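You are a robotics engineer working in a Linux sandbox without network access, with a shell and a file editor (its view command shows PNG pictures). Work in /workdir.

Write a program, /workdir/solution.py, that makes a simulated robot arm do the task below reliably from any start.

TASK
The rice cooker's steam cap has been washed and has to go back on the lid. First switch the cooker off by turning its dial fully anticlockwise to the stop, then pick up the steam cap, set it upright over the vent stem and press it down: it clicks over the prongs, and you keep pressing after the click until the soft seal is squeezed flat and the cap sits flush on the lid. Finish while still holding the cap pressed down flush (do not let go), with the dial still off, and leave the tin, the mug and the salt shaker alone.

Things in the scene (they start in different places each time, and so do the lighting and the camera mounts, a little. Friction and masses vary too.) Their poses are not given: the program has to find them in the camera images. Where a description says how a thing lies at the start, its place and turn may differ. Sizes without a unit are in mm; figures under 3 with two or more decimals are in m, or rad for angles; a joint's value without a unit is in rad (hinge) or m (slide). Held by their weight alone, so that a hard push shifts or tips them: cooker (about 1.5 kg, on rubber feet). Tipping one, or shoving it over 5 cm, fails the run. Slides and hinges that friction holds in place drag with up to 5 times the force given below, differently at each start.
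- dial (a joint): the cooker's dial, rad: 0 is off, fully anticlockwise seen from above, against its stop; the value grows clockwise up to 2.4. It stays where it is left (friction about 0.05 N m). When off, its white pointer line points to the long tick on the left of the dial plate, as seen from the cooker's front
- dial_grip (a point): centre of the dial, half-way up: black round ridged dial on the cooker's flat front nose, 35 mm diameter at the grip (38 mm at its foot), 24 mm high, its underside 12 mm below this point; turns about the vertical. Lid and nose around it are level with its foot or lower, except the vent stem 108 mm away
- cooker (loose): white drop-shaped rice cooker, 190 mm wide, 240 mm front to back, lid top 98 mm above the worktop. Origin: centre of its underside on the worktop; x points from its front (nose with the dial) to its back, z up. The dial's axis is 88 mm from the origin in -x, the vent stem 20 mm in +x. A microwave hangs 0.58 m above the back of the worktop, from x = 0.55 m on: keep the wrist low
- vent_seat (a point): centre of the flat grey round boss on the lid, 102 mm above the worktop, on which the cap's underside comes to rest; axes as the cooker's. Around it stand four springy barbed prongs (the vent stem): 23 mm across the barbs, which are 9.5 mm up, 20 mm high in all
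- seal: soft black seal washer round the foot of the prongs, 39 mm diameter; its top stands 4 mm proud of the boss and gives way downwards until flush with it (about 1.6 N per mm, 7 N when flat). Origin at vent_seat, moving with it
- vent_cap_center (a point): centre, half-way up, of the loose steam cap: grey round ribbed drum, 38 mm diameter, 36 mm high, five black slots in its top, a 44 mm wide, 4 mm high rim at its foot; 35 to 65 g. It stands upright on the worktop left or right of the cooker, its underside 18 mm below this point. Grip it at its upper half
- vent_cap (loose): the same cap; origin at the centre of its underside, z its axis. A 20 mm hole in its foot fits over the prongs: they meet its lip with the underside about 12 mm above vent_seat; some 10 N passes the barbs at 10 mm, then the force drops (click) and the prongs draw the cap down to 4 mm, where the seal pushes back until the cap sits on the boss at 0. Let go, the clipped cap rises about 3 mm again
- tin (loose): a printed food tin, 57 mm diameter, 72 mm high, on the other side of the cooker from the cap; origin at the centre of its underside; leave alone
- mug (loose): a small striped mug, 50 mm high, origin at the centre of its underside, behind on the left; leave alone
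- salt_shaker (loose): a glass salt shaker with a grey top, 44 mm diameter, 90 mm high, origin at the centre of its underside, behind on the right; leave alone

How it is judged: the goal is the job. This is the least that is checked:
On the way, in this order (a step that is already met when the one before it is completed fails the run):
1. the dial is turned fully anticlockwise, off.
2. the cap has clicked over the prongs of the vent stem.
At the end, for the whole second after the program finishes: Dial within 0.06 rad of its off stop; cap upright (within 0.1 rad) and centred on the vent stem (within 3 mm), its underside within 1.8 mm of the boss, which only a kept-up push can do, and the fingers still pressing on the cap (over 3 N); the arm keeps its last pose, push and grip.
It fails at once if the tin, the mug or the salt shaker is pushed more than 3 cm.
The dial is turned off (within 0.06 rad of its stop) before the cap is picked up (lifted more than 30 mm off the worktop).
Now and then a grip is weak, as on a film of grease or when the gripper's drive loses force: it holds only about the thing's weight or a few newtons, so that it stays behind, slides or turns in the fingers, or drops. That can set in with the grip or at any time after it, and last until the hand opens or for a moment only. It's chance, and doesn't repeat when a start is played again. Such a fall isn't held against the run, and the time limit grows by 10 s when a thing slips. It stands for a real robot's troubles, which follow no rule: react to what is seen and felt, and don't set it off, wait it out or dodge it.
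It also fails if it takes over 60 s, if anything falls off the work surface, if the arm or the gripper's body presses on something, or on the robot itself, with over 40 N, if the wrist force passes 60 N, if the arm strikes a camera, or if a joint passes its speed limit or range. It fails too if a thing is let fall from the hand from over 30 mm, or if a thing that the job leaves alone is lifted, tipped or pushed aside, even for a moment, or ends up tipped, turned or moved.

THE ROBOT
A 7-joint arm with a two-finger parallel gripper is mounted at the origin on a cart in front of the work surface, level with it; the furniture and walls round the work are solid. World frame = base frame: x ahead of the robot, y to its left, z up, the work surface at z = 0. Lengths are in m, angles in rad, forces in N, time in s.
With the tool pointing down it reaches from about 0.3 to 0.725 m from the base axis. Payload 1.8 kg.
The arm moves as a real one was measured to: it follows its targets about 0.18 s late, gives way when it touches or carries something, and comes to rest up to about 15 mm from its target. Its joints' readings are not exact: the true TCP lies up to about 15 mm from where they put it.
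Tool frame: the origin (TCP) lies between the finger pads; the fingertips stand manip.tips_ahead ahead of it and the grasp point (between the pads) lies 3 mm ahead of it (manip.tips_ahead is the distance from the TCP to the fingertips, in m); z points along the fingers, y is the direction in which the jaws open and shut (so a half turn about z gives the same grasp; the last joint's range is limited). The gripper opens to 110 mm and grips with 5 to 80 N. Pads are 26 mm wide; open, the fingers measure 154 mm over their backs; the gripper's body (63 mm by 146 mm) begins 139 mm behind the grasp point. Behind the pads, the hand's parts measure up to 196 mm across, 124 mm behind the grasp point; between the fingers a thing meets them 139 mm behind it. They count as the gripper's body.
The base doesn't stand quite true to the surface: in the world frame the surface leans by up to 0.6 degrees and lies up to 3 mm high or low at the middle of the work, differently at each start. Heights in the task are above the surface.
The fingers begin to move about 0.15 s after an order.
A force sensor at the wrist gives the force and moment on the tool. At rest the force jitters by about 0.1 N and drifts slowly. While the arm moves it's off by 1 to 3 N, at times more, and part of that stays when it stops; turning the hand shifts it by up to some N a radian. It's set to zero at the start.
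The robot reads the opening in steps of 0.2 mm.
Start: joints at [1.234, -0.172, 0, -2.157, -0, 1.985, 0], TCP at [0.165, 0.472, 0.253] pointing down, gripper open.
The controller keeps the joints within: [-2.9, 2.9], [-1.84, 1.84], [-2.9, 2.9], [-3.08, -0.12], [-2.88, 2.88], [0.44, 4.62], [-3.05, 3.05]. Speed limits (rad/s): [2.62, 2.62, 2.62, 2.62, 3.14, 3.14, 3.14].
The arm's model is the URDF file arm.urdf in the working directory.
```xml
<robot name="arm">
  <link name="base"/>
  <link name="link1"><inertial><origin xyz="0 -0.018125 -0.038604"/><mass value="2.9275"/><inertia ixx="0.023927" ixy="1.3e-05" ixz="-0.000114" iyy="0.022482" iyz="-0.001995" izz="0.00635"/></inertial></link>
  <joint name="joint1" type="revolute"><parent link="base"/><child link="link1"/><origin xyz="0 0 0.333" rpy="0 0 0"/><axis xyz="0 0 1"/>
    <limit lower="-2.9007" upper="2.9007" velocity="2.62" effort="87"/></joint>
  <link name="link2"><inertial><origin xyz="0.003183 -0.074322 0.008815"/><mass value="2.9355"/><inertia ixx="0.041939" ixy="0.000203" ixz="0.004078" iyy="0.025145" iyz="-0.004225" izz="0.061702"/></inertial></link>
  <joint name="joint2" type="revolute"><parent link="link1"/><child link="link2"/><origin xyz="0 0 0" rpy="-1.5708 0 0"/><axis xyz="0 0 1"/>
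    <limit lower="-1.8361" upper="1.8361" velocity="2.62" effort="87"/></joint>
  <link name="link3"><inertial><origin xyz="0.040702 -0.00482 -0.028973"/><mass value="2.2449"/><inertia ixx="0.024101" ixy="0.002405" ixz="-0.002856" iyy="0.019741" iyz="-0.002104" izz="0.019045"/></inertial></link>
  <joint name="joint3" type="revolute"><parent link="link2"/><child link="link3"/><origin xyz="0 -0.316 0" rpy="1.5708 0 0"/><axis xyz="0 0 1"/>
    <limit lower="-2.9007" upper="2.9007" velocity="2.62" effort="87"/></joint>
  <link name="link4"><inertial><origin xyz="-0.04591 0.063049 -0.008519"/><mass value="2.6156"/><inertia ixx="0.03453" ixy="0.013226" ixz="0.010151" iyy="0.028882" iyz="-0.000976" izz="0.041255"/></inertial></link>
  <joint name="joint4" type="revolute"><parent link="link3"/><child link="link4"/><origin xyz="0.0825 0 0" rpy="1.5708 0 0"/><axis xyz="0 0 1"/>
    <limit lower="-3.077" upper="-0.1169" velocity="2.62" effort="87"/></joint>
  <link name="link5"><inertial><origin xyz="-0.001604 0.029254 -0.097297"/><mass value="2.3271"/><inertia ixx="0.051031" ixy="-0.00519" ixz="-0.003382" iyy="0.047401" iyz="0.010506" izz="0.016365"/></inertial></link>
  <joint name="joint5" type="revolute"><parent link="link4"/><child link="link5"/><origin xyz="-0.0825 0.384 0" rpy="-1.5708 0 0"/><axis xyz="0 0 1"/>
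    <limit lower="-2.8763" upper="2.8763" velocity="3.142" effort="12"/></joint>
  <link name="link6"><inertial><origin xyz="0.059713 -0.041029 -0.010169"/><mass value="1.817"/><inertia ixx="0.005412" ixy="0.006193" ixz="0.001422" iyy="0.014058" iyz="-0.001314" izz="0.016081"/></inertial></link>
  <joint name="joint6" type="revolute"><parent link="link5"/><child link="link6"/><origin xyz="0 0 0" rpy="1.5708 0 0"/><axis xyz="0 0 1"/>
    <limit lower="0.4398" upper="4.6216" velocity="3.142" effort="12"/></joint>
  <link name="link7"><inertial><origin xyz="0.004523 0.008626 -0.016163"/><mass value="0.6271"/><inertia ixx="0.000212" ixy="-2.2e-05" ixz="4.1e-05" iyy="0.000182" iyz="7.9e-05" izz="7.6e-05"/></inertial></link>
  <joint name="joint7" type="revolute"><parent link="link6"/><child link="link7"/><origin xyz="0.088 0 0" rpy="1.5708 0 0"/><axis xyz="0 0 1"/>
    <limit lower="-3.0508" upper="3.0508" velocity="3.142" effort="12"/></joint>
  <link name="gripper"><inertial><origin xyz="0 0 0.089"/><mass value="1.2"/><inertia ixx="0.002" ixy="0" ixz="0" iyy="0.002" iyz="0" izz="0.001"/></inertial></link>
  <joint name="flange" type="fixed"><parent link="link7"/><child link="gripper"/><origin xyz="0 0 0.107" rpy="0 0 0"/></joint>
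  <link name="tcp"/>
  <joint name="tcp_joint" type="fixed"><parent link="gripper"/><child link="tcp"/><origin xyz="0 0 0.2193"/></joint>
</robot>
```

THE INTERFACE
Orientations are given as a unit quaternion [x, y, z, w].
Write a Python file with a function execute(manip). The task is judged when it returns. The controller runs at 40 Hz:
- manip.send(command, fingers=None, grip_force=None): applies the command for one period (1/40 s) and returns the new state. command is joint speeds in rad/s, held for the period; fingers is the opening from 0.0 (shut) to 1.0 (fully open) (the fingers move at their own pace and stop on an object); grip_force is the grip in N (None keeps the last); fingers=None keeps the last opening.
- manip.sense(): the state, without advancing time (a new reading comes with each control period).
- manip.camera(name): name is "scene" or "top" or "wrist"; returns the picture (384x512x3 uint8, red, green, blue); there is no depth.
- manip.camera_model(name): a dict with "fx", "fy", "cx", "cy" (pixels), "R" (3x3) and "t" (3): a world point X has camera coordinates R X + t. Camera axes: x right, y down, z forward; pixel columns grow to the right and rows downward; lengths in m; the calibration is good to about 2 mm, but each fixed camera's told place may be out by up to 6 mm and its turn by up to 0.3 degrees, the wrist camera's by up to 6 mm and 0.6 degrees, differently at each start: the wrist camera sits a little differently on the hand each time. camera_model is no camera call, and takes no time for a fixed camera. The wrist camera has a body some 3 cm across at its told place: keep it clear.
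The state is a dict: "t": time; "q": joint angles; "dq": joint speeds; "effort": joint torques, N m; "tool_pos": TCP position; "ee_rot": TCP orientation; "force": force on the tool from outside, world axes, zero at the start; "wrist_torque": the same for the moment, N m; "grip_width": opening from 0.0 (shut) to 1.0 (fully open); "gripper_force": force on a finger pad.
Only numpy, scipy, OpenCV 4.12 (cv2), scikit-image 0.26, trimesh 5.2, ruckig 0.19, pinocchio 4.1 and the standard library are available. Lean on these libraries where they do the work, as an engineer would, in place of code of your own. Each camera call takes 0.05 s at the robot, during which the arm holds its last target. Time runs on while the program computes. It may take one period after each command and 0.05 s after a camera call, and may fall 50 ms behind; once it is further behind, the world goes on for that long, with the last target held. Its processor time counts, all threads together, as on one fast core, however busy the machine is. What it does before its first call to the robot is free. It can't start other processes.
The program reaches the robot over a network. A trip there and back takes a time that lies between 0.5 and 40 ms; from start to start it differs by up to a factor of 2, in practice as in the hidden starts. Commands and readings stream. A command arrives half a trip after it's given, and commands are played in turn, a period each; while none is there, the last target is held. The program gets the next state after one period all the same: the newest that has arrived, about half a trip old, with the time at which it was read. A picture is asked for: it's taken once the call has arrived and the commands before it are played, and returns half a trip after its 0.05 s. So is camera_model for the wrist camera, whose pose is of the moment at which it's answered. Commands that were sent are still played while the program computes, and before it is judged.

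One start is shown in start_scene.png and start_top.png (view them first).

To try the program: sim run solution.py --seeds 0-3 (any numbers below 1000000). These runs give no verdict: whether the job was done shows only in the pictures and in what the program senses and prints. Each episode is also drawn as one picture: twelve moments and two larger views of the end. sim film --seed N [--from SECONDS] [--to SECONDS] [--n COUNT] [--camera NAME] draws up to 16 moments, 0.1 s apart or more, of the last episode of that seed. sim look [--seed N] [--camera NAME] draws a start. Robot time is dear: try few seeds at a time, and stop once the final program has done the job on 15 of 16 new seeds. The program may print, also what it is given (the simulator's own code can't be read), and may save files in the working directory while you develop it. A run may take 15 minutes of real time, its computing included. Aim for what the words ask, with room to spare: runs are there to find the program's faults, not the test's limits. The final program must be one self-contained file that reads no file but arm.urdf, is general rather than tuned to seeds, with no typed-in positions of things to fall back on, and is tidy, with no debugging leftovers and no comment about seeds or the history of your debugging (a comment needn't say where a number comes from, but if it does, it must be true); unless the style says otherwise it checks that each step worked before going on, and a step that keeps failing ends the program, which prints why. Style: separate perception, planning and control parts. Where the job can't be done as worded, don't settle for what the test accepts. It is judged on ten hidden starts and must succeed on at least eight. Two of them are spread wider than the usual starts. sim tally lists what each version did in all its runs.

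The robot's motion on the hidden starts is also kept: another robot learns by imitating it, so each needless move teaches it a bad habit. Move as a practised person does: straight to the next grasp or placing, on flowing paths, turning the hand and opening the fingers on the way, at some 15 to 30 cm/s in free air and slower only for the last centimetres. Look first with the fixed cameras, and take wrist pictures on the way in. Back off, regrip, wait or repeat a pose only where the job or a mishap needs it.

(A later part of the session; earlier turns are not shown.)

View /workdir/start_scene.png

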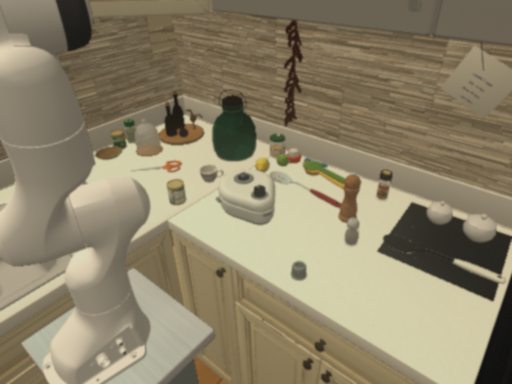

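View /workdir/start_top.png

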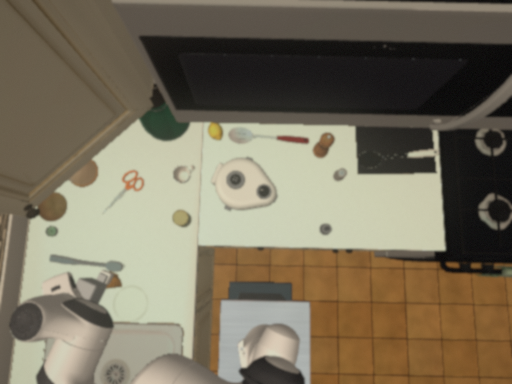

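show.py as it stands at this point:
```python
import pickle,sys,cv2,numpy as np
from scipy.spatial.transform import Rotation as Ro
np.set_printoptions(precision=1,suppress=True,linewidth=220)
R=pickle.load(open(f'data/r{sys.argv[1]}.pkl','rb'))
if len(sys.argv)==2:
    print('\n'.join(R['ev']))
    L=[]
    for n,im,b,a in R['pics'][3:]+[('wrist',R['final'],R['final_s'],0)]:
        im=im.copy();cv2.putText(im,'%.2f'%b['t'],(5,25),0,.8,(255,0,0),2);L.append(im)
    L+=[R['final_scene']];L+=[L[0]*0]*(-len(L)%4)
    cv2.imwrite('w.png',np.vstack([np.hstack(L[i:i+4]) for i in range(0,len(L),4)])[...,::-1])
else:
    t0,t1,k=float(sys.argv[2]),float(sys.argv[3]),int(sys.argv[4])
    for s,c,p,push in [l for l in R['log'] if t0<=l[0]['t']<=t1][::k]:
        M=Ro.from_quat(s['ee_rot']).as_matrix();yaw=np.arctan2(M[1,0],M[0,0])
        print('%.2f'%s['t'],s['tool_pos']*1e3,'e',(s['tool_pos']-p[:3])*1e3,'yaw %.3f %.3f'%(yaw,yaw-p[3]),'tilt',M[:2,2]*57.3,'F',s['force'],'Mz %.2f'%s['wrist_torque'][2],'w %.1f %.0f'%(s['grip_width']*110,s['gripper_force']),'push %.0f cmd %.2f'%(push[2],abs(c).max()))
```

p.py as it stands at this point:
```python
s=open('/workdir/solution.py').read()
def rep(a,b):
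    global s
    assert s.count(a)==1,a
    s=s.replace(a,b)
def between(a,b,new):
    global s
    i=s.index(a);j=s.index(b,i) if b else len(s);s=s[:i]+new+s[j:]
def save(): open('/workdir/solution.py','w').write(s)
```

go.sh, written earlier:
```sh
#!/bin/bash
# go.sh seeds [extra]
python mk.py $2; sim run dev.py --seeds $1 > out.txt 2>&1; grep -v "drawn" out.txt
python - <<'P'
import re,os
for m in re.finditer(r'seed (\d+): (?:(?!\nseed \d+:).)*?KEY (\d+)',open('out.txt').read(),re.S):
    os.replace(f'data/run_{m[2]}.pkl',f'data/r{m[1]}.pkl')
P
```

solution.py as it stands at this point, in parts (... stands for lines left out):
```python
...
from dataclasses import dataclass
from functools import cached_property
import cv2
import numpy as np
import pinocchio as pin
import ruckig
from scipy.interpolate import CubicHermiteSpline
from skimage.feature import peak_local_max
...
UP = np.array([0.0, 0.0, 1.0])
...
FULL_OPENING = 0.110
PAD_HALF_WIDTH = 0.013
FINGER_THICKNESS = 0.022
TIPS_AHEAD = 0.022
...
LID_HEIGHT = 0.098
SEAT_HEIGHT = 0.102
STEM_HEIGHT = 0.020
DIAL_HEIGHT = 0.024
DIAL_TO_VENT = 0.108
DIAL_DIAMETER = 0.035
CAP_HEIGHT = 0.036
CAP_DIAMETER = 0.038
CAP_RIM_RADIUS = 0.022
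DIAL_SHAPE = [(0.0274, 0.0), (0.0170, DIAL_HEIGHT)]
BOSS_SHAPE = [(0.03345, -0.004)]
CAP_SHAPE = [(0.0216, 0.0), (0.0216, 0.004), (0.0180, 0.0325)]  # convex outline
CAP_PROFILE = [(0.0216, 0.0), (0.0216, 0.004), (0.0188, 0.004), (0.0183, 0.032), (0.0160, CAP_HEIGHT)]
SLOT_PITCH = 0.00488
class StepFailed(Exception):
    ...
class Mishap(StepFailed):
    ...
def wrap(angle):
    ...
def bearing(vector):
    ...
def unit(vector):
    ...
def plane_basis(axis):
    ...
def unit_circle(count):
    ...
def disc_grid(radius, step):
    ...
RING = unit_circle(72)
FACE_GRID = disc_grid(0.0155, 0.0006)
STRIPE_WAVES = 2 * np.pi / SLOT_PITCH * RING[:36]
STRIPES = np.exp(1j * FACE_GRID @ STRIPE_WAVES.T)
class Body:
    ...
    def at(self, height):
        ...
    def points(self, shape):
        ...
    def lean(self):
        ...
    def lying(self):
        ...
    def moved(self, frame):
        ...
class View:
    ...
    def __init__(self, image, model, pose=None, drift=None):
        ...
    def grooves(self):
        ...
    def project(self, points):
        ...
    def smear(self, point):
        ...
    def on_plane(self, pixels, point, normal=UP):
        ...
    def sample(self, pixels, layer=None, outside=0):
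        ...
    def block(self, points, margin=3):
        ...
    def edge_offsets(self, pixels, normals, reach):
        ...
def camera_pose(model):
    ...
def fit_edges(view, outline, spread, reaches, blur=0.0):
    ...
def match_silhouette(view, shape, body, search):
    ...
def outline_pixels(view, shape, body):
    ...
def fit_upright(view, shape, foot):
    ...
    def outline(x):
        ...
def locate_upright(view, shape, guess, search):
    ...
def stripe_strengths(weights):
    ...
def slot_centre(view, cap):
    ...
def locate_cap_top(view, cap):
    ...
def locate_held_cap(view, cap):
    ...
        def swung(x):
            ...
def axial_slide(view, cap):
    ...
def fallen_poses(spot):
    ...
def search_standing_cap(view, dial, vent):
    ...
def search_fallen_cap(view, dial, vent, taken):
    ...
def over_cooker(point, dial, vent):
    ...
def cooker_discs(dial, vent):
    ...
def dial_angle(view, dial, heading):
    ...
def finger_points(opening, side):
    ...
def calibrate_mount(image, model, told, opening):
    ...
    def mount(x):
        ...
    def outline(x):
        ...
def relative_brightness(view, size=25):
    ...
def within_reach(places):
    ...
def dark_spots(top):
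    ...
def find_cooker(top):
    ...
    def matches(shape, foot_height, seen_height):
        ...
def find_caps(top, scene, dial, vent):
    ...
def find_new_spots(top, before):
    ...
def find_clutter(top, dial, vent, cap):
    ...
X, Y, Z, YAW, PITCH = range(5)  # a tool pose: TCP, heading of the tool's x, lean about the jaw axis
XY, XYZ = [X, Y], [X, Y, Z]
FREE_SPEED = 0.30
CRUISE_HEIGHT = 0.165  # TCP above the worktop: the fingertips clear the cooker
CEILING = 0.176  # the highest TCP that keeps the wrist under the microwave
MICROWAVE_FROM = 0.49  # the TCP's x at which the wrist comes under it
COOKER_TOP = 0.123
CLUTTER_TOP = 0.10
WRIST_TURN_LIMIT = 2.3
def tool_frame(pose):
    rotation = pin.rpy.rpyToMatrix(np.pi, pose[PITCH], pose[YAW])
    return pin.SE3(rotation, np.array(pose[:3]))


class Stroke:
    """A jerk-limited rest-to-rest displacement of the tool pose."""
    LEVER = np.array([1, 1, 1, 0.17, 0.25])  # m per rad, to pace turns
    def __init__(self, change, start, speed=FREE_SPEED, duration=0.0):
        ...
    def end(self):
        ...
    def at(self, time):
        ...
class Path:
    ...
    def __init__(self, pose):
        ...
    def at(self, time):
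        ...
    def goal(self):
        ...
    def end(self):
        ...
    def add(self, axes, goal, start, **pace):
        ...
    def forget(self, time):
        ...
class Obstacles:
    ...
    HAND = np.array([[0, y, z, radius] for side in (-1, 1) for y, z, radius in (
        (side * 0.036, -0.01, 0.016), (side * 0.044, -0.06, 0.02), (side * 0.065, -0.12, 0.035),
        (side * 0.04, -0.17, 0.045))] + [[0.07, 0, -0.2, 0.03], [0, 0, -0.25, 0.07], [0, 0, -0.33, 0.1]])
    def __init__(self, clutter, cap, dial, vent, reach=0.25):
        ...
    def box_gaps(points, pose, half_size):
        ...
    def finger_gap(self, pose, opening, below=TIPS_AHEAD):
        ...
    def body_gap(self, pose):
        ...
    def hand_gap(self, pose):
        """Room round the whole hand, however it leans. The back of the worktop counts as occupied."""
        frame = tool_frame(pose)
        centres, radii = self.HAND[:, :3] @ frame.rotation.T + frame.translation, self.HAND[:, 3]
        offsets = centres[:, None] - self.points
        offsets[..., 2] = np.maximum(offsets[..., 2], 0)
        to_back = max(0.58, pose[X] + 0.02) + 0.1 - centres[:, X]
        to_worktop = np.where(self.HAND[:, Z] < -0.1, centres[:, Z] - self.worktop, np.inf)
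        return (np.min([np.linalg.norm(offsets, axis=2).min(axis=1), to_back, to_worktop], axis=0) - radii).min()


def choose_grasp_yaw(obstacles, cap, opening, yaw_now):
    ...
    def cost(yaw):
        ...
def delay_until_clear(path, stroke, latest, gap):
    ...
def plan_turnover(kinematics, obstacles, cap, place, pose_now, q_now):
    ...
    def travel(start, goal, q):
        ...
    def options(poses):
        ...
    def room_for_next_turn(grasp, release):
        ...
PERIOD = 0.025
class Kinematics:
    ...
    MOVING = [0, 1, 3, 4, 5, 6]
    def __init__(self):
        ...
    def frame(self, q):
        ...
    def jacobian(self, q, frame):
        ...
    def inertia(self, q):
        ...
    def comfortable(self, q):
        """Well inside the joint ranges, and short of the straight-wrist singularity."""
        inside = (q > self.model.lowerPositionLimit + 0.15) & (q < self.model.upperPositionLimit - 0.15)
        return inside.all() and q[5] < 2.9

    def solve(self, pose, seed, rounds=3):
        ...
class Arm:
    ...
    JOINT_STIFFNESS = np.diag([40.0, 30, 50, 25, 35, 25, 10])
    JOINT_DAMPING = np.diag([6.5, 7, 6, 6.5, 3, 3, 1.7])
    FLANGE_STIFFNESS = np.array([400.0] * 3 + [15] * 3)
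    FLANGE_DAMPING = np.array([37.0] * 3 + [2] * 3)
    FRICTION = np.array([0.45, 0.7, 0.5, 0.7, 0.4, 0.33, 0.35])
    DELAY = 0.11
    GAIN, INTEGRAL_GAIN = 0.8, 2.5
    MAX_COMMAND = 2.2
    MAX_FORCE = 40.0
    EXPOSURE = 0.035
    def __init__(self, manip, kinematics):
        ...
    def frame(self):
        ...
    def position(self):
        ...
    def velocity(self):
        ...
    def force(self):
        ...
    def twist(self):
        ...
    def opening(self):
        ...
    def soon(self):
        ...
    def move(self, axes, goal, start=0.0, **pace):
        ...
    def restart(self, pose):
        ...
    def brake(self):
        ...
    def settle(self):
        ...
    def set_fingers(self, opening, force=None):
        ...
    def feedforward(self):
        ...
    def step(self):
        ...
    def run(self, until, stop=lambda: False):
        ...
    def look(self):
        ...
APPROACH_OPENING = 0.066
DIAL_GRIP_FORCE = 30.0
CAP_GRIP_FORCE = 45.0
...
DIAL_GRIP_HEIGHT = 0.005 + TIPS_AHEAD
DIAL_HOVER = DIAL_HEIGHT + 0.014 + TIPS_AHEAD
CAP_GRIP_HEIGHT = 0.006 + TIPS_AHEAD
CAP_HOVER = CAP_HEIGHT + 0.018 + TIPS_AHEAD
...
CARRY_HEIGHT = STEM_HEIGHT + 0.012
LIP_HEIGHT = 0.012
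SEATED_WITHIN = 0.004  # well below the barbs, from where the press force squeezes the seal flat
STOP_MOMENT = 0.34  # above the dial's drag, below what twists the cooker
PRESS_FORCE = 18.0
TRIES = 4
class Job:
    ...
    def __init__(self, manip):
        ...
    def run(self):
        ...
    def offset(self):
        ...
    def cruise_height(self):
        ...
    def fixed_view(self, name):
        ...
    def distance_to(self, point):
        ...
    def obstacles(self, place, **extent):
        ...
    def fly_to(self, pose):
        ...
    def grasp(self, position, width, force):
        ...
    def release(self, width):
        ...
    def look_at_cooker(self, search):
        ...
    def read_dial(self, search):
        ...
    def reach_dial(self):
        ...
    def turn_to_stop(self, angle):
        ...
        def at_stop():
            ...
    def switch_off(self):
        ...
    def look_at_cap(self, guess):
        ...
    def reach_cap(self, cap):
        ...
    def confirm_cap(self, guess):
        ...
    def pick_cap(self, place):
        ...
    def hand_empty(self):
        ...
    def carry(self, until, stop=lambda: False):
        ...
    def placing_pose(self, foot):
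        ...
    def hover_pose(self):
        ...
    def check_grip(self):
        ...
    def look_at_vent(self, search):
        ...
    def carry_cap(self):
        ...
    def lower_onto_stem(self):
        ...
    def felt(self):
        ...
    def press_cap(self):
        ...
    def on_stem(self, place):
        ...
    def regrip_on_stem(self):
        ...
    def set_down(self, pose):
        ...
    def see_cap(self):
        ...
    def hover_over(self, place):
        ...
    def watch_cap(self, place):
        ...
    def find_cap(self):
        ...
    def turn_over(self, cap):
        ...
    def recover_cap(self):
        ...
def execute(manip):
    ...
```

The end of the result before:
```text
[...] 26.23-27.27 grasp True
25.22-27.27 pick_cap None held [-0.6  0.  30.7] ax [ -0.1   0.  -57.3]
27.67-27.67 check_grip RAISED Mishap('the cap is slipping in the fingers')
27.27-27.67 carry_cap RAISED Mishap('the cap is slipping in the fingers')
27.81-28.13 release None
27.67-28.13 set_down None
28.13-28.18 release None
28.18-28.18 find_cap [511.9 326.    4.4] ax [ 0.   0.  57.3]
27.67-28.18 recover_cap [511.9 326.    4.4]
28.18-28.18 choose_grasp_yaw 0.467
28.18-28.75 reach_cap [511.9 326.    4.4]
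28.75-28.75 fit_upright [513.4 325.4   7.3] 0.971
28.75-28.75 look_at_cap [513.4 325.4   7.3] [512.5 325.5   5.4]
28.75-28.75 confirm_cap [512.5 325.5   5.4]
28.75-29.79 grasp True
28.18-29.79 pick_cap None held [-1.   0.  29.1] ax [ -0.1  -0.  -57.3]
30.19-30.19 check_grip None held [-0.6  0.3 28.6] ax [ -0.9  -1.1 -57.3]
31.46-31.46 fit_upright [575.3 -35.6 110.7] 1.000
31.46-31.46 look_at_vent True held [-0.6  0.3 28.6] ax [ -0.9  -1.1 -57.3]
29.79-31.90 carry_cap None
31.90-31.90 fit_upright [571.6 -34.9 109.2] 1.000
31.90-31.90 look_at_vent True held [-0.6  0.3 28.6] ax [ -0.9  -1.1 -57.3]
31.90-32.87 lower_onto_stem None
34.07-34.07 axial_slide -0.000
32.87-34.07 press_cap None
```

```bash
cd /workdir && python show.py 20 32 34.1 0.1 | tail -30
```

View /workdir/w.png

```text
Traceback (most recent call last):
  File "/workdir/show.py", line 13, in <module>
    t0,t1,k=float(sys.argv[2]),float(sys.argv[3]),int(sys.argv[4])
                                                  ~~~^^^^^^^^^^^^^
ValueError: invalid literal for int() with base 10: '0.1'
```

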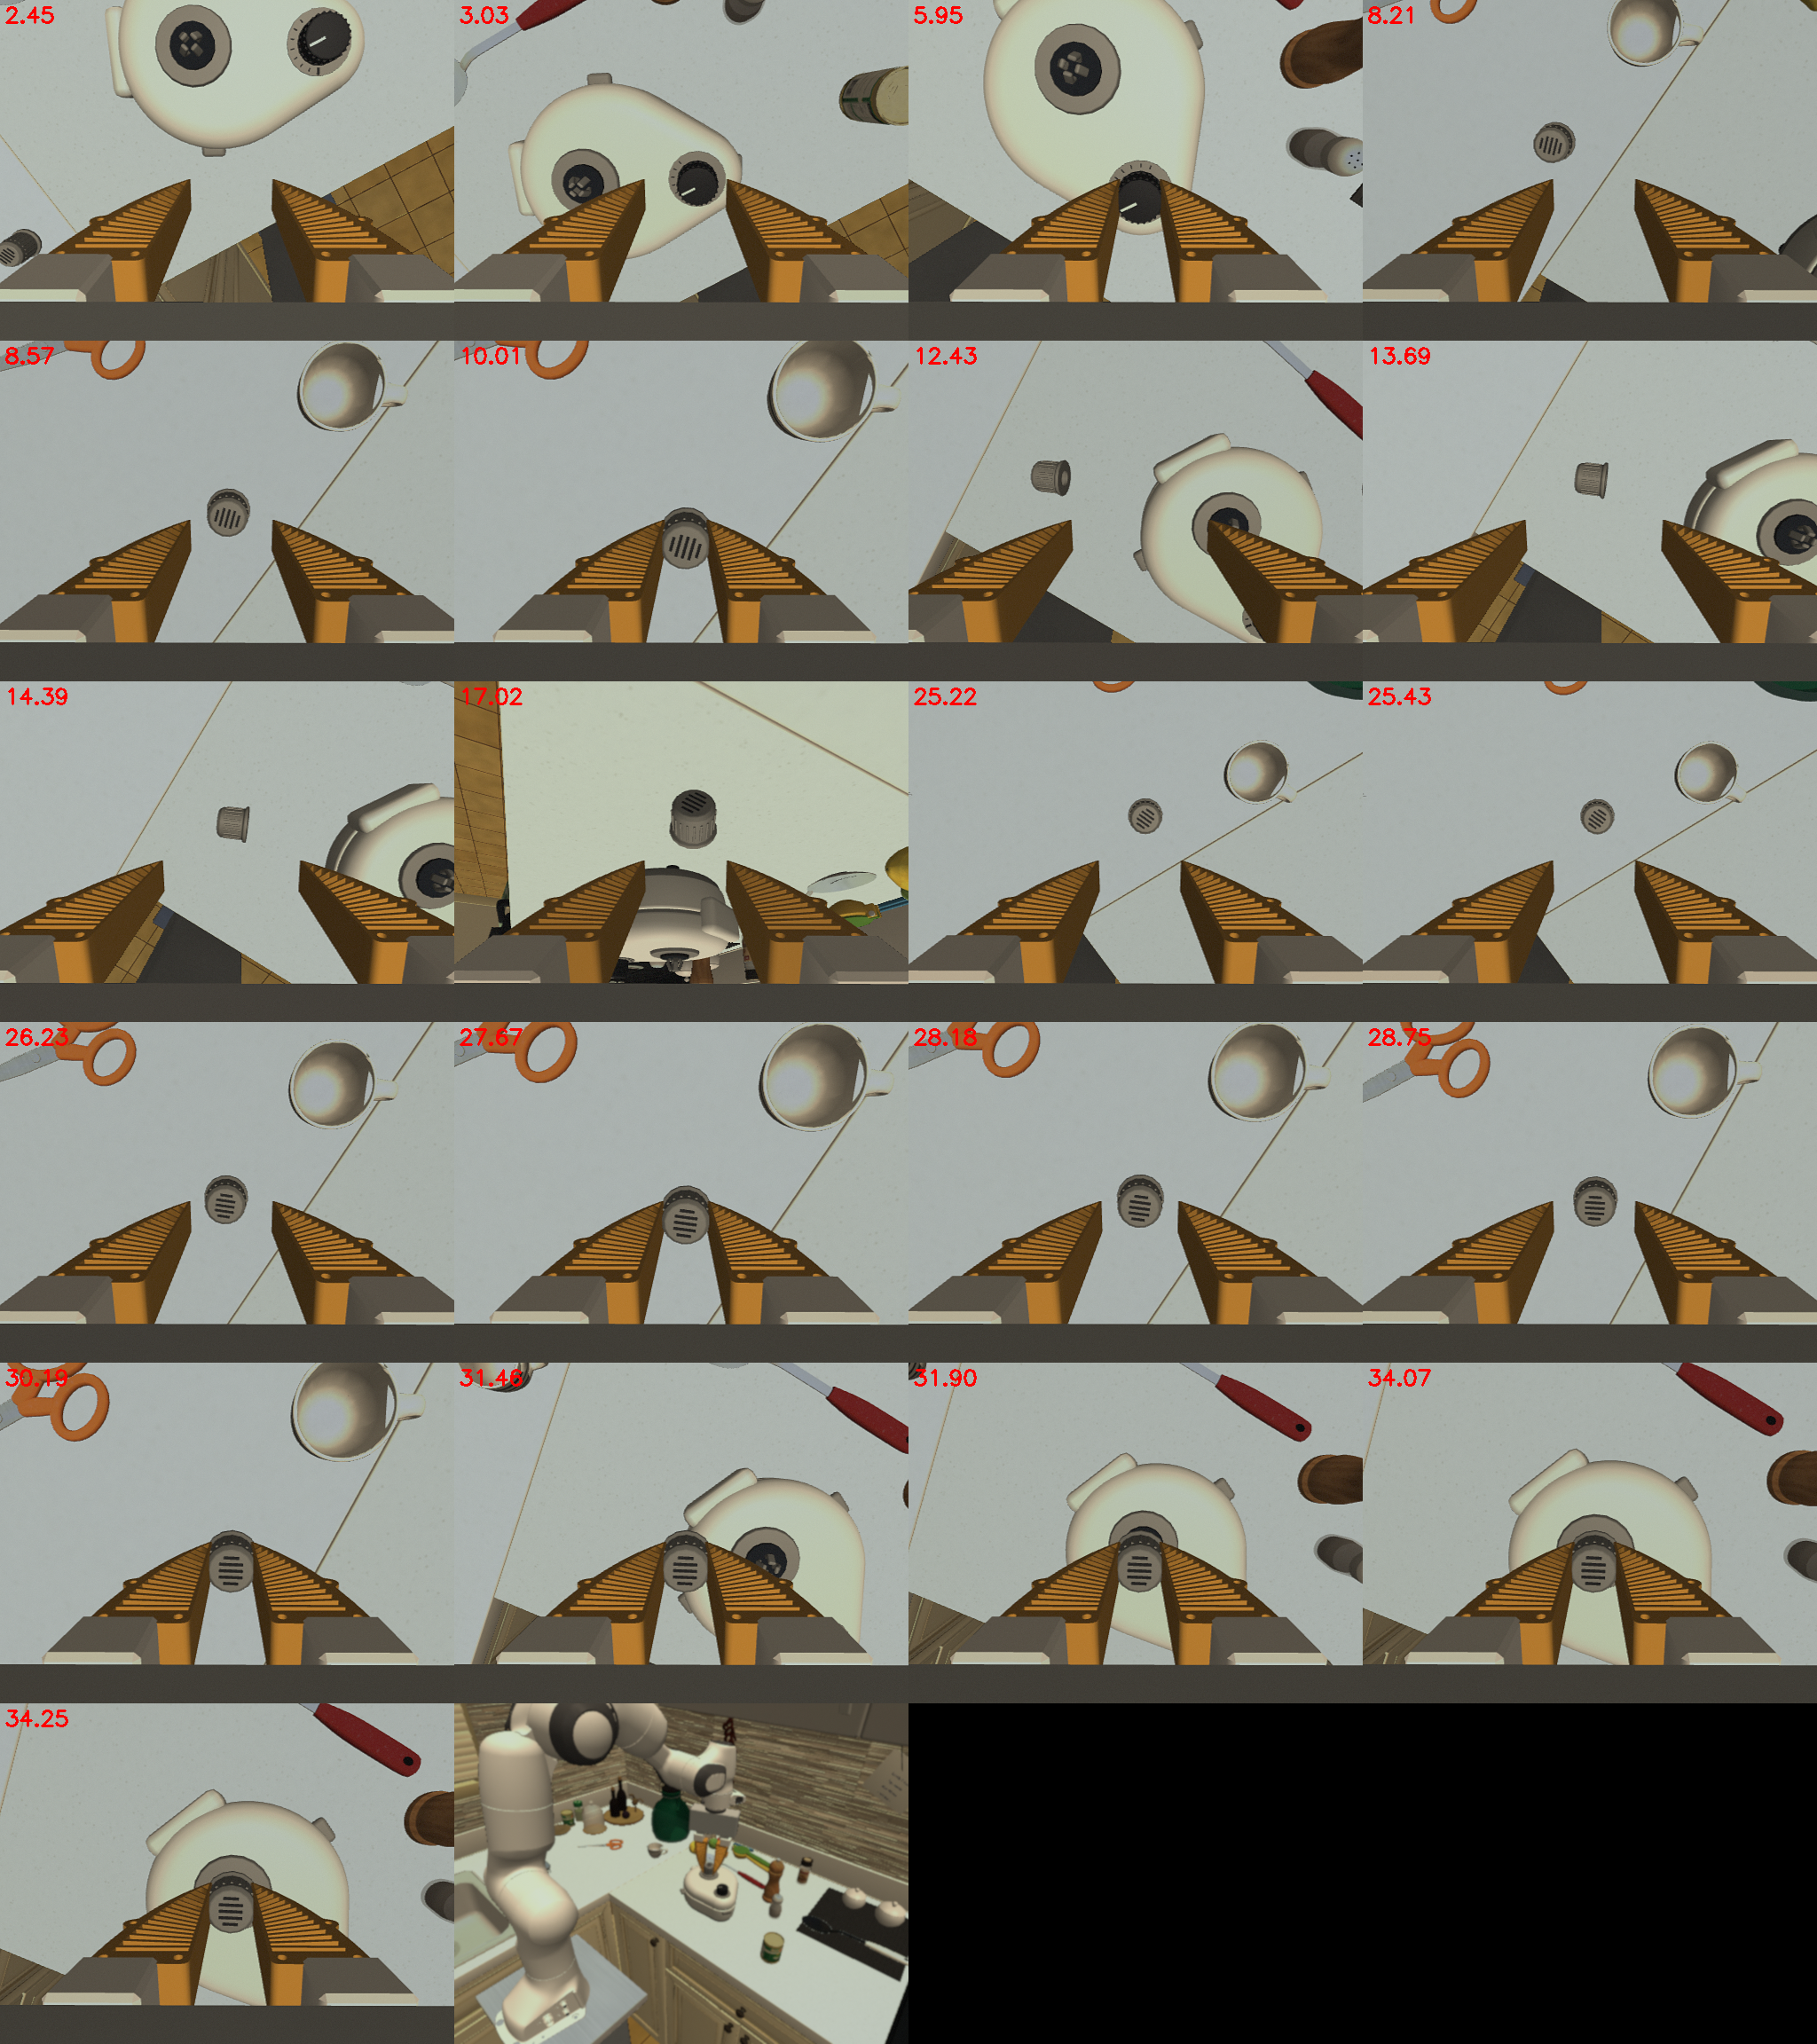

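```bash
cd /workdir && python show.py 20 32.5 34.1 2 | tail -35; python show.py 20 >/dev/null
```

View /workdir/w.png

```text
32.51 [412.3 396.6 154.9] e [ -7.9 -14.8  -4.8] yaw 1.609 0.039 tilt [ -0.2 -46.1] F [ 1.1  4.7 10.5] Mz 0.25 w 65.9 0 push 0 cmd 1.08
32.56 [412.3 398.4 164.2] e [ -7.8 -13.   11.8] yaw 1.616 0.045 tilt [ -0.5 -45.6] F [ 0.9  2.2 11.2] Mz 0.12 w 65.9 0 push 0 cmd 0.73
32.61 [409.9 395.7 162.4] e [-10.2 -15.7  18.5] yaw 1.624 0.053 tilt [ -1.3 -45.8] F [-1.1 -0.4  7.3] Mz -0.12 w 65.9 0 push 0 cmd 0.56
32.66 [409.3 393.7 149.6] e [-10.8 -17.7  14.8] yaw 1.625 0.055 tilt [ -1.7 -46.1] F [-1.3 -0.3  5.5] Mz -0.06 w 65.9 0 push 0 cmd 0.38
32.71 [409.8 392.1 128.6] e [-10.3 -19.3   3. ] yaw 1.633 0.063 tilt [ -1.8 -46.4] F [-0.5  1.4  3.6] Mz 0.02 w 65.9 0 push 0 cmd 0.44
32.76 [410.1 389.6 102.9] e [-10.  -21.8 -13.8] yaw 1.644 0.073 tilt [ -1.9 -46.8] F [ 0.4  1.6 -0.4] Mz 0.07 w 65.9 0 push 0 cmd 0.62
32.81 [409.9 386.4  77.1] e [-10.2 -25.  -31.5] yaw 1.654 0.083 tilt [ -1.8 -47.3] F [ 0.3  0.5 -5.1] Mz 0.07 w 65.9 0 push 0 cmd 0.64
32.86 [408.9 383.1  56.1] e [-11.2 -28.3 -45.7] yaw 1.661 0.090 tilt [ -1.7 -47.6] F [-0.9 -0.3 -8. ] Mz -0.04 w 65.9 0 push 0 cmd 0.49
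32.91 [407.9 380.7  43.3] e [-12.2 -30.8 -53.6] yaw 1.664 0.093 tilt [ -1.7 -47.8] F [-0.6 -0.6 -8.9] Mz 0.01 w 65.9 0 push 0 cmd 0.37
32.96 [407.6 380.1  39.4] e [-12.5 -31.4 -54.4] yaw 1.662 0.091 tilt [ -1.7 -47.9] F [-1.2 -1.7 -7.8] Mz -0.08 w 65.9 0 push 0 cmd 0.37
33.01 [408.8 382.1  42.7] e [-11.4 -29.3 -49.7] yaw 1.653 0.082 tilt [ -1.6 -47.6] F [-0.3 -1.  -5.6] Mz -0.04 w 65.9 0 push 0 cmd 0.23
33.12 [412.3 389.6  65.7] e [ -7.9 -21.8 -26.1] yaw 1.619 0.048 tilt [ -1.3 -46.7] F [-1.1  0.4 -0.3] Mz 0.04 w 65.9 0 push 0 cmd 0.50
33.17 [413.  392.2  75.9] e [ -7.1 -19.3 -15.8] yaw 1.607 0.036 tilt [ -1.2 -46.3] F [0.4 0.1 2.7] Mz 0.13 w 65.9 0 push 0 cmd 0.87
33.23 [412.8 394.   82.6] e [ -7.3 -17.4  -9.2] yaw 1.602 0.031 tilt [ -1.3 -46.1] F [-0.1  0.1  3.8] Mz 0.04 w 65.9 0 push 0 cmd 0.64
33.27 [411.6 395.1  83.9] e [ -8.5 -16.5  -7.6] yaw 1.607 0.036 tilt [ -1.5 -45.9] F [0.5 0.9 3.9] Mz 0.12 w 65.9 0 push 0 cmd 0.31
33.33 [409.1 394.6  80.7] e [-10.5 -17.7 -10.1] yaw 1.621 0.050 tilt [ -1.8 -46.1] F [-0.3  0.1  3.1] Mz 0.01 w 65.9 0 push 0 cmd 0.40
33.38 [406.9 393.1  73.4] e [-12.1 -20.3 -15.3] yaw 1.638 0.067 tilt [ -2.  -46.4] F [-0.7 -0.2  2.3] Mz -0.07 w 65.9 0 push 0 cmd 0.82
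33.42 [405.7 391.2  63.3] e [-12.7 -23.4 -21.9] yaw 1.651 0.080 tilt [ -2.1 -46.7] F [-0.9  1.  -0.2] Mz -0.09 w 65.9 0 push 0 cmd 0.51
33.48 [405.5 389.4  51.9] e [-12.5 -25.9 -28.5] yaw 1.657 0.086 tilt [ -2. -47.] F [ 0.1 -0.  -1.2] Mz 0.09 w 65.9 0 push 0 cmd 0.14
33.52 [405.6 388.   40.9] e [-12.3 -27.4 -33.8] yaw 1.658 0.088 tilt [ -1.8 -47.1] F [-0.8 -0.6 -3.4] Mz -0.03 w 65.9 0 push 0 cmd 0.53
33.58 [405.7 387.1  32. ] e [-12.2 -28.3 -36.8] yaw 1.657 0.086 tilt [ -1.7 -47.2] F [-0.5  1.  -2.1] Mz -0.05 w 65.9 1 push 0 cmd 0.20
33.62 [405.5 386.3  28.9] e [-0.1 -0.3 -0.3] yaw 1.646 0.072 tilt [ -1.5 -47.3] F [-1.1  7.7 14.2] Mz -0.08 w 65.9 10 push 0 cmd 2.20
33.67 [405.4 387.8  30.9] e [-0.2  1.1  1.8] yaw 1.637 0.062 tilt [ -1.3 -47.3] F [-1.6 -1.6  3.3] Mz -0.17 w 65.9 2 push 0 cmd 2.20
33.73 [405.3 389.2  32.1] e [-0.3  2.6  2.9] yaw 1.635 0.061 tilt [ -1.3 -47.1] F [-0.7 -0.4  0.9] Mz -0.05 w 65.9 0 push 0 cmd 2.20
33.77 [405.3 390.1  31.9] e [-0.2  3.4  2.6] yaw 1.630 0.056 tilt [ -1.3 -47. ] F [-0.1  0.   1.1] Mz 0.00 w 65.9 0 push 0 cmd 2.20
33.83 [403.5 388.1  30.3] e [-2.1  1.5  0.6] yaw 1.631 0.057 tilt [ -1.6 -47.1] F [2.7 4.5 9.4] Mz 0.65 w 65.9 2 push 0 cmd 2.20
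33.88 [398.7 380.6  27.4] e [-6.8 -6.  -3.6] yaw 1.652 0.078 tilt [ -2.3 -47.9] F [ 5.8 16.7 29. ] Mz 1.69 w 66.1 14 push 0 cmd 2.20
33.92 [392.8 366.9  27.1] e [-12.8 -19.8  -6.4] yaw 1.689 0.115 tilt [ -3.  -49.5] F [ 7.1 16.  32.5] Mz 2.00 w 66.1 14 push 0 cmd 0.80
33.98 [384.8 349.3  26.9] e [-20.8 -37.3 -10. ] yaw 1.758 0.183 tilt [ -3.7 -51.4] F [ 7.3 18.1 35.4] Mz 2.25 w 66.1 18 push 0 cmd 0.64
34.02 [377.2 332.   26.6] e [-28.4 -54.6 -14. ] yaw 1.844 0.270 tilt [ -4.2 -53.2] F [ 7.  17.9 38. ] Mz 2.19 w 65.9 20 push 0 cmd 0.74
```

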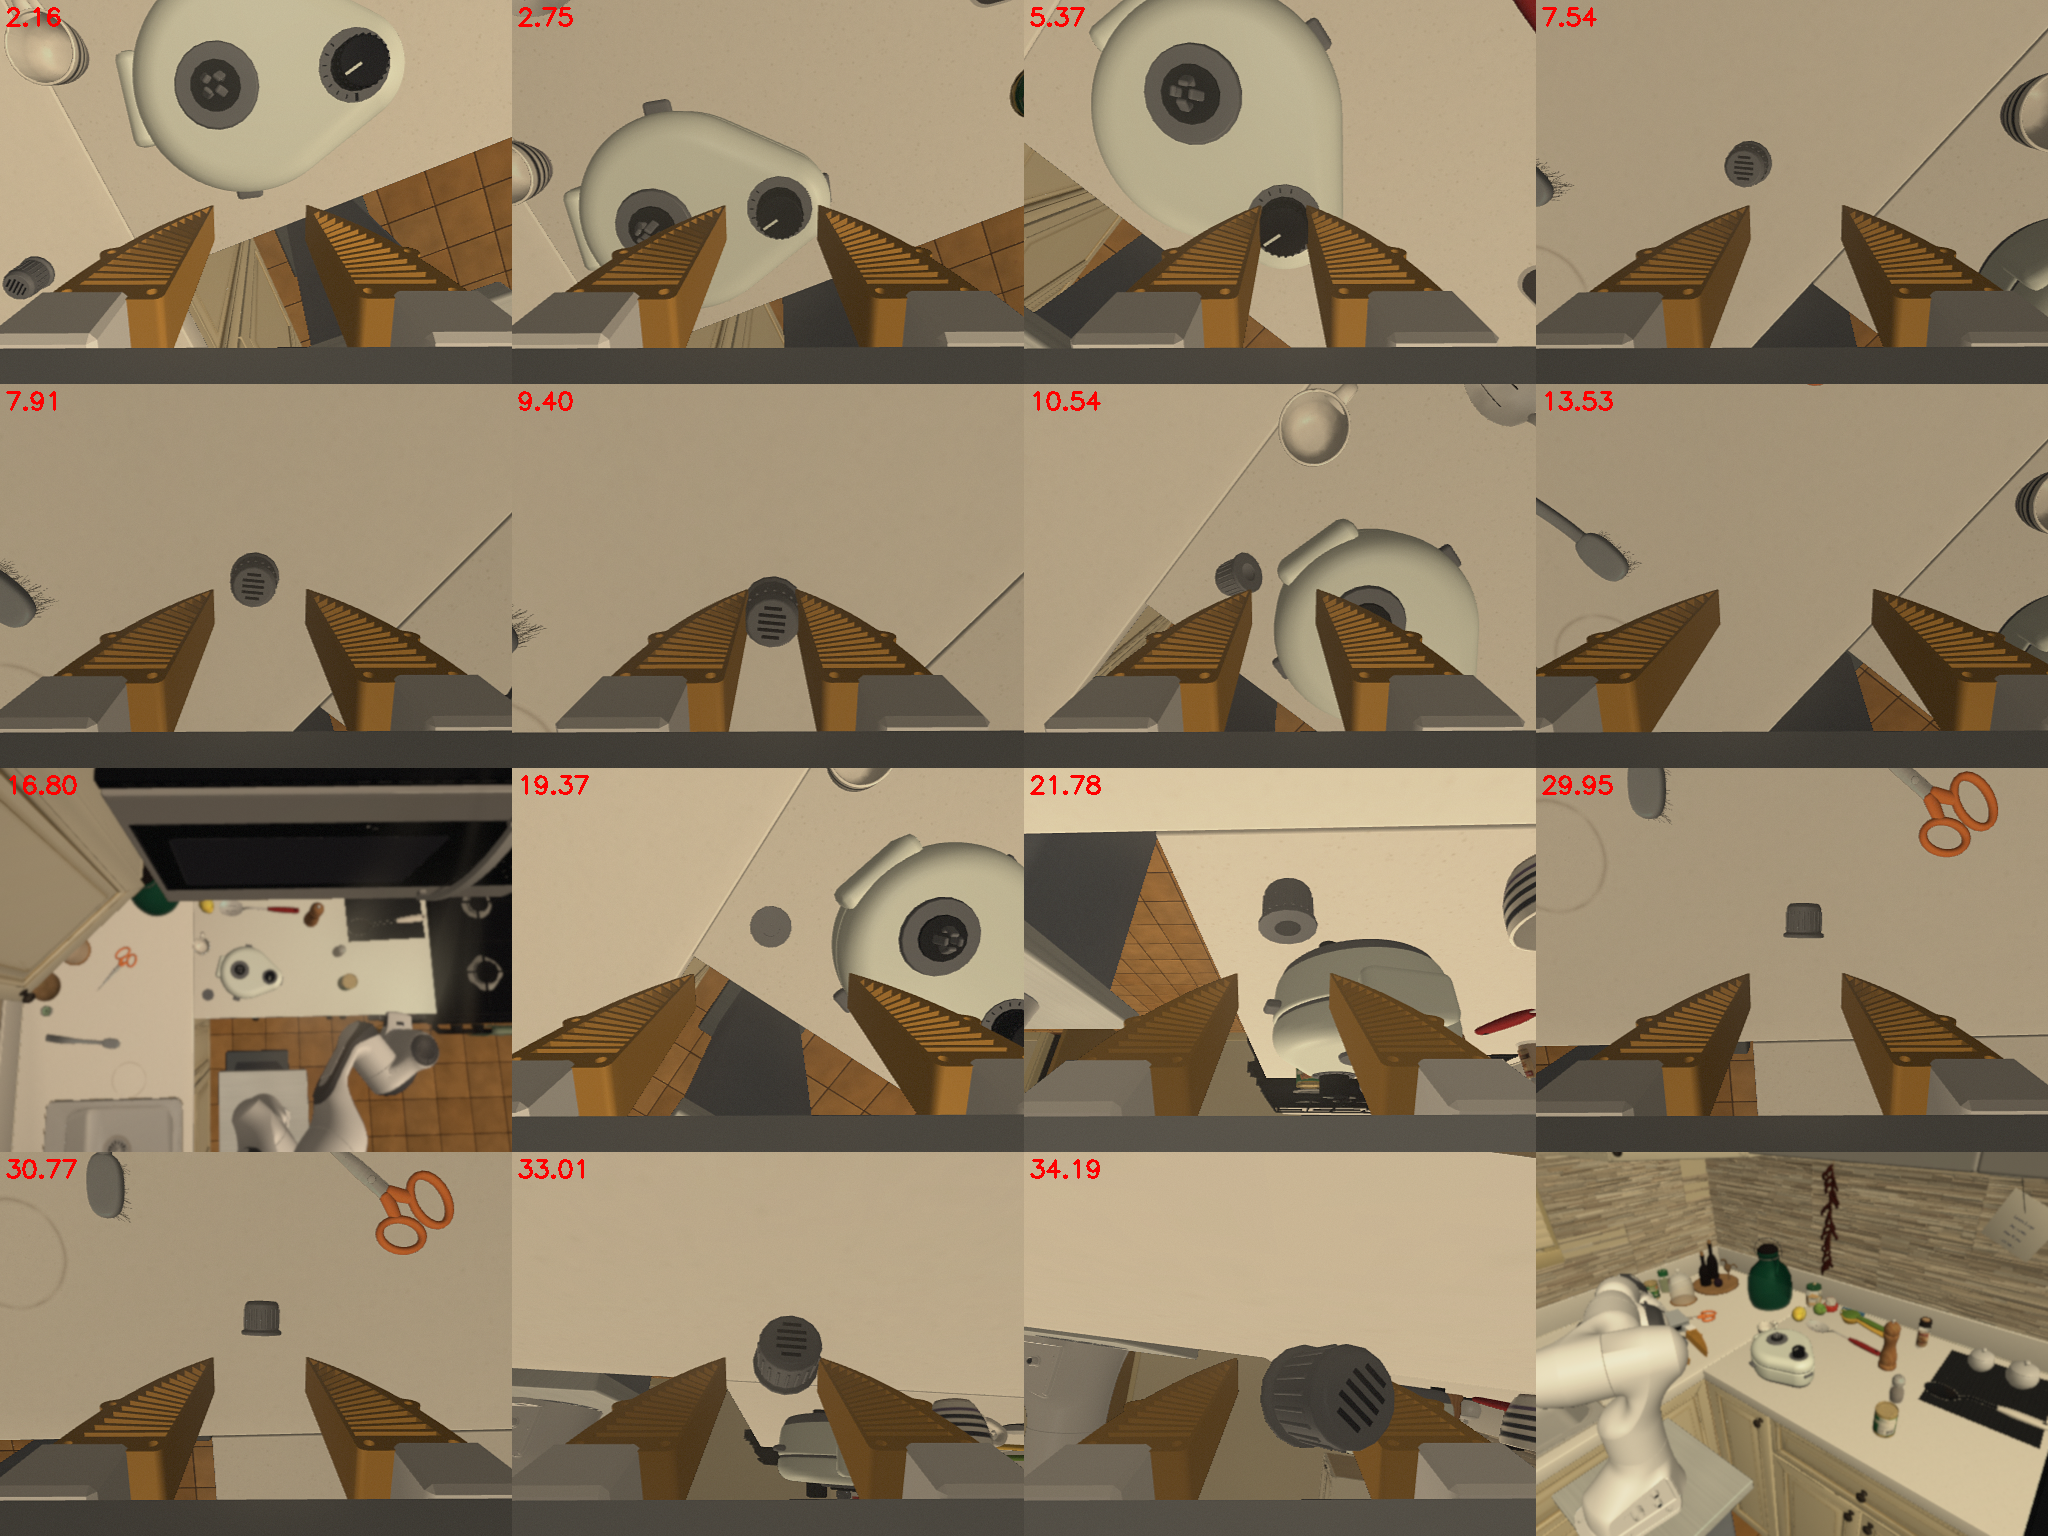

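```bash
cd /workdir && python - <<'E'
import pickle,numpy as np
np.set_printoptions(precision=2,suppress=True,linewidth=200)
R=pickle.load(open('data/r20.pkl','rb'))
for st,c,p,_ in R['log']:
    if 30.7<st['t']<33.8 and int(round(st['t']/.025))%3==0: print('%.2f'%st['t'],np.array(st['q']),c,(np.array(st['tool_pos'])-p[:3])*1e3,p[3:])
E
```

```text
30.74 [ 0.73  0.08 -0.   -2.08  0.    2.16 -0.85] [ 0.    0.01  0.    0.01 -0.01 -0.01  0.01] [-0.98  0.2  -0.31] [1.57 0.  ]
31.06 [ 0.73  0.08 -0.   -2.08  0.    2.16 -0.85] [ 0.66  1.48 -0.03  1.99 -0.98 -1.46  1.37] [-0.82 -0.07 -0.31] [1.57 0.  ]
31.13 [ 0.73  0.08 -0.   -2.08 -0.    2.15 -0.84] [ 0.43  0.95 -0.03  1.34 -0.69 -1.16  0.77] [-0.76 -0.82 -0.28] [1.57 0.01]
31.21 [ 0.74  0.1  -0.   -2.05 -0.03  2.12 -0.81] [ 0.47  1.13 -0.04  1.56 -0.62 -1.33  0.61] [-0.56 -2.59  0.23] [1.57 0.04]
31.28 [ 0.76  0.13 -0.   -1.99 -0.07  2.06 -0.77] [ 0.42  1.15 -0.05  1.64 -0.58 -1.48  0.42] [-0.62 -2.1   0.9 ] [1.57 0.08]
31.36 [ 0.79  0.19 -0.   -1.91 -0.12  1.98 -0.72] [ 0.37  1.18 -0.03  1.73 -0.56 -1.6   0.3 ] [-0.79  0.5   1.12] [1.57 0.14]
31.43 [ 0.83  0.26 -0.   -1.81 -0.16  1.89 -0.68] [ 0.34  1.21 -0.01  1.83 -0.53 -1.6   0.19] [-2.03  1.74 -0.68] [1.57 0.22]
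31.51 [ 0.86  0.34 -0.   -1.72 -0.21  1.78 -0.64] [ 0.36  1.42  0.01  2.2  -0.49 -1.59  0.1 ] [-5.99 -2.89 -6.37] [1.57 0.31]
31.58 [ 0.89  0.42 -0.   -1.62 -0.25  1.67 -0.61] [ 0.3   1.34  0.    2.2  -0.39 -1.39 -0.03] [-11.92 -13.28 -15.41] [1.57 0.4 ]
31.66 [ 0.91  0.52 -0.   -1.53 -0.29  1.56 -0.6 ] [ 0.23  1.22  0.01  2.2  -0.35 -1.27 -0.15] [-19.68 -27.56 -27.37] [1.57 0.49]
31.73 [ 0.94  0.62 -0.   -1.45 -0.32  1.45 -0.58] [ 0.19  1.13 -0.    2.2  -0.34 -1.16 -0.43] [-28.31 -42.72 -41.59] [1.57 0.57]
31.81 [ 0.96  0.72 -0.   -1.36 -0.35  1.35 -0.58] [ 0.15  1.05  0.02  2.2  -0.36 -1.08 -0.38] [-36.61 -57.14 -56.25] [1.57 0.66]
31.88 [ 0.98  0.82 -0.   -1.28 -0.38  1.26 -0.58] [ 0.13  0.99  0.02  2.2  -0.37 -0.98 -0.41] [-43.88 -70.24 -69.12] [1.57 0.73]
31.96 [ 1.    0.91 -0.   -1.2  -0.41  1.18 -0.59] [ 0.12  0.93  0.03  2.2  -0.38 -0.88 -0.48] [-49.92 -81.51 -78.66] [1.57 0.79]
32.03 [ 1.01  0.99 -0.   -1.12 -0.43  1.1  -0.6 ] [ 0.1   0.84  0.05  2.2  -0.39 -0.75 -0.51] [-54.53 -90.49 -84.4 ] [1.57 0.82]
32.11 [ 1.02  1.07 -0.   -1.04 -0.46  1.02 -0.63] [-0.08 -1.76  0.34 -0.71 -0.1   0.22  0.07] [-57.72 -96.88 -87.04] [1.57 0.84]
32.18 [ 1.03  1.13 -0.   -0.97 -0.49  0.96 -0.66] [-0.2  -1.62  0.23 -1.69  0.43  0.59  0.65] [-58.94 -99.88 -87.09] [1.57 0.85]
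32.26 [ 1.04  1.18 -0.   -0.88 -0.51  0.93 -0.67] [-0.11 -1.25  0.06 -2.2   0.39  0.72  0.59] [-50.97 -89.77 -84.79] [1.57 0.85]
32.33 [ 1.04  1.18 -0.   -0.79 -0.52  0.94 -0.67] [ 0.01  1.58 -0.04  2.2  -0.17 -0.79 -0.65] [-36.61 -65.93 -73.04] [1.57 0.85]
32.41 [ 1.05  1.18 -0.   -0.69 -0.52  0.94 -0.67] [-0.24  2.2   0.25  1.58  0.02 -1.32 -0.89] [-22.66 -40.45 -48.35] [1.57 0.85]
32.48 [ 1.04  1.17 -0.   -0.59 -0.52  0.94 -0.68] [ 0.02  2.2  -0.04  0.79 -0.14 -0.46 -0.21] [ -9.95 -18.82 -15.69] [1.57 0.85]
32.56 [ 1.04  1.17  0.   -0.51 -0.52  0.91 -0.71] [-0.02  0.55  0.01 -0.31  0.22  0.56  0.73] [ -7.79 -13.02  11.76] [1.57 0.85]
32.63 [ 1.04  1.22  0.   -0.45 -0.52  0.87 -0.72] [ 0.    0.05  0.01 -0.29  0.09  0.51  0.22] [-10.81 -16.93  17.83] [1.57 0.85]
32.71 [ 1.04  1.29  0.   -0.4  -0.52  0.88 -0.72] [ 0.01 -0.41  0.01 -0.44  0.09  0.13  0.12] [-10.28 -19.34   3.03] [1.57 0.85]
32.78 [ 1.04  1.38  0.   -0.36 -0.52  0.9  -0.71] [ 0.01 -0.67  0.01 -0.4   0.07 -0.11  0.  ] [-10.   -23.39 -22.79] [1.57 0.85]
32.86 [ 1.04  1.44  0.   -0.33 -0.52  0.92 -0.7 ] [ 0.   -0.49 -0.01 -0.25 -0.   -0.14 -0.1 ] [-11.17 -28.3  -45.68] [1.57 0.85]
32.93 [ 1.04  1.47  0.   -0.31 -0.52  0.93 -0.69] [ 0.   -0.32 -0.01 -0.33 -0.04 -0.05 -0.15] [-12.54 -31.43 -54.82] [1.57 0.85]
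33.01 [ 1.04  1.48  0.   -0.3  -0.52  0.93 -0.69] [-0.   -0.   -0.   -0.23 -0.01  0.01 -0.03] [-11.35 -29.3  -49.7 ] [1.57 0.85]
33.15 [ 1.04  1.43  0.   -0.29 -0.52  0.91 -0.69] [ 0.03 -0.2   0.02 -0.92  0.17  0.38  0.42] [ -7.34 -20.44 -20.6 ] [1.57 0.85]
33.23 [ 1.04  1.41  0.   -0.29 -0.52  0.9  -0.69] [ 0.03  0.02 -0.02 -0.64  0.08  0.38  0.25] [ -7.31 -17.42  -9.17] [1.57 0.85]
33.30 [ 1.04  1.41  0.   -0.3  -0.51  0.9  -0.69] [-0.03  0.32 -0.03  0.09 -0.01  0.25  0.11] [ -9.47 -16.91  -8.42] [1.57 0.85]
33.38 [ 1.04  1.41  0.   -0.33 -0.5   0.91 -0.69] [-0.04  0.49 -0.    0.82 -0.    0.04  0.03] [-12.07 -20.35 -15.33] [1.57 0.85]
33.45 [ 1.04  1.42  0.   -0.35 -0.5   0.93 -0.68] [ 0.02  0.21  0.03  0.71  0.13 -0.05  0.06] [-12.63 -24.76 -25.26] [1.57 0.85]
33.52 [ 1.04  1.44  0.   -0.35 -0.5   0.95 -0.68] [-0.01 -0.28  0.   -0.53  0.11  0.16  0.14] [-12.34 -27.45 -33.81] [1.57 0.85]
33.60 [ 1.04  1.46 -0.   -0.35 -0.5   0.97 -0.67] [-0.02 -0.06  0.   -0.17  0.1   0.11  0.07] [-12.34 -28.81 -36.56] [1.57 0.85]
33.67 [ 1.04  1.46 -0.   -0.35 -0.5   0.97 -0.66] [ 0.01  1.4   0.02  2.2  -0.31 -0.71 -0.58] [-0.17  1.12  1.76] [1.57 0.85]
33.75 [ 1.04  1.46 -0.   -0.34 -0.5   0.97 -0.66] [ 0.02  1.36  0.03  2.2  -0.36 -0.78 -0.65] [-0.26  3.18  2.88] [1.57 0.85]
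```

```bash
cd /workdir && python - <<'E'
from p import *
rep('''        """Room round the whole hand, however it leans. The back of the worktop counts as occupied."""''',
'''        """Room round the whole hand, however it leans, within easy reach and short of the worktop's back."""''')
rep('''        to_worktop = np.where(self.HAND[:, Z] < -0.1, centres[:, Z] - self.worktop, np.inf)
        return (np.min([np.linalg.norm(offsets, axis=2).min(axis=1), to_back, to_worktop], axis=0) - radii).min()''',
'''        to_reach = 0.83 - np.linalg.norm(centres[:, :2], axis=1)
        to_worktop = np.where(self.HAND[:, Z] < -0.1, centres[:, Z] - self.worktop, np.inf)
        to_things = np.linalg.norm(offsets, axis=2).min(axis=1)
        return (np.min([to_things, to_back, to_reach, to_worktop], axis=0) - radii).min()''')
rep('''and short of the straight-wrist singularity."""''','''and short of a straight elbow or wrist."""''')
rep("return inside.all() and q[5] < 2.9","return inside.all() and q[3] < -1.0 and q[5] < 2.9")
rep("LEVER = np.array([1, 1, 1, 0.17, 0.25])","LEVER = np.array([1, 1, 1, 0.17, 0.33])")
save()
E
./go.sh 20 x_drop.py; python show.py 20 | tail -60 | grep -v "fly_to\|hover\|release"
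```

```text
seed 20: ran (53.01 s, 0.44 s of it while the program computed)
  peaks (forces smoothed over 0.04 s; joint_speed as a share of its limit): {'wrist_N': 18.34, 'joint_speed': 0.5}
  printed:
    DROP at 0.6 [451.3 253.5 162. ]
    Recovering: the cap is no longer upright between the fingers.
    Recovering: the cap is slipping in the fingers.
    Done: dial off, cap seated and held down with 18 N.
    DONE
    KEY 30197 t 51.4 force [-1.7  0.7 18.4]
1 run
19.37-19.37 plan_turnover [ 433.3  189.6   40.9 1570.8  850. ] [ 410.5  384.6   31.9 2094.4 -720.8]
21.98-23.07 grasp True
23.07-28.42 set_down None
19.37-28.42 turn_over None
30.84-30.84 see_cap [418.  384.1  30.7] ax [-28.5  49.4  -5.7]
31.67-31.67 see_cap [418.2 384.7  30.7] ax [-28.5  49.4  -5.7]
28.42-31.67 watch_cap [418.2 384.7  30.7] ax [-28.5  49.4  -5.7]
28.42-31.67 find_cap [418.2 384.7  30.7] ax [-28.5  49.4  -5.7]
31.67-31.67 plan_turnover [ 403.3  410.5   36.7 2094.4  850. ] [ 410.5  384.6   31.9 2094.4 -820.5]
34.14-35.26 grasp True
35.26-40.38 set_down None
31.67-40.38 turn_over None
42.88-42.88 see_cap [413.2 392.7   5.7] ax [ 0.   0.  57.3]
40.38-42.88 watch_cap [413.2 392.7   5.7] ax [ 0.   0.  57.3]
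40.38-42.88 find_cap [413.2 392.7   5.7] ax [ 0.   0.  57.3]
10.54-42.88 recover_cap [413.2 392.7   5.7]
42.88-42.88 choose_grasp_yaw 2.093
43.10-43.10 fit_upright [412.6 391.5   1. ] 1.000
43.10-43.10 look_at_cap [412.6 391.5   1. ] [412.5 392.7   4. ]
42.88-43.73 reach_cap [412.6 391.5   5.7]
43.73-43.73 fit_upright [411.6 395.1   4.6] 1.000
43.73-43.73 look_at_cap [411.6 395.1   4.6] [410.8 395.5   4.8]
43.73-43.73 confirm_cap [410.8 395.5   4.8]
43.73-44.79 grasp True
42.88-44.79 pick_cap None held [-0.1  0.  29.9] ax [  0.1  -0.1 -57.3]
45.19-45.19 check_grip RAISED Mishap('the cap is slipping in the fingers')
44.79-45.19 carry_cap RAISED Mishap('the cap is slipping in the fingers')
45.19-45.68 set_down None
45.73-45.73 find_cap [405.  393.9   4.7] ax [ 0.   0.  57.3]
45.19-45.73 recover_cap [405.  393.9   4.7]
45.73-45.73 choose_grasp_yaw 2.096
45.73-46.23 reach_cap [405.  393.9   4.7]
46.23-46.23 fit_upright [406.5 391.9   0.6] 1.000
46.23-46.23 look_at_cap [406.5 391.9   0.6] [405.3 393.1   4.7]
46.23-46.23 confirm_cap [405.3 393.1   4.7]
46.23-47.29 grasp True
45.73-47.29 pick_cap None held [-1.4  0.  28.7] ax [ -0.   -0.  -57.3]
47.69-47.69 check_grip None held [-0.7  0.2 29.9] ax [  1.1  -0.  -57.3]
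48.86-48.86 fit_upright [516.5  69.2 106.5] 1.000
48.86-48.86 look_at_vent True held [-0.7  0.2 29.9] ax [  1.1  -0.  -57.3]
47.29-49.33 carry_cap None
49.33-49.33 fit_upright [511.5  69.1 106.1] 1.000
49.33-49.33 look_at_vent True held [-0.7  0.2 29.9] ax [  1.1  -0.  -57.3]
49.33-50.24 lower_onto_stem None
51.44-51.44 axial_slide -0.001
50.24-51.44 press_cap None
```

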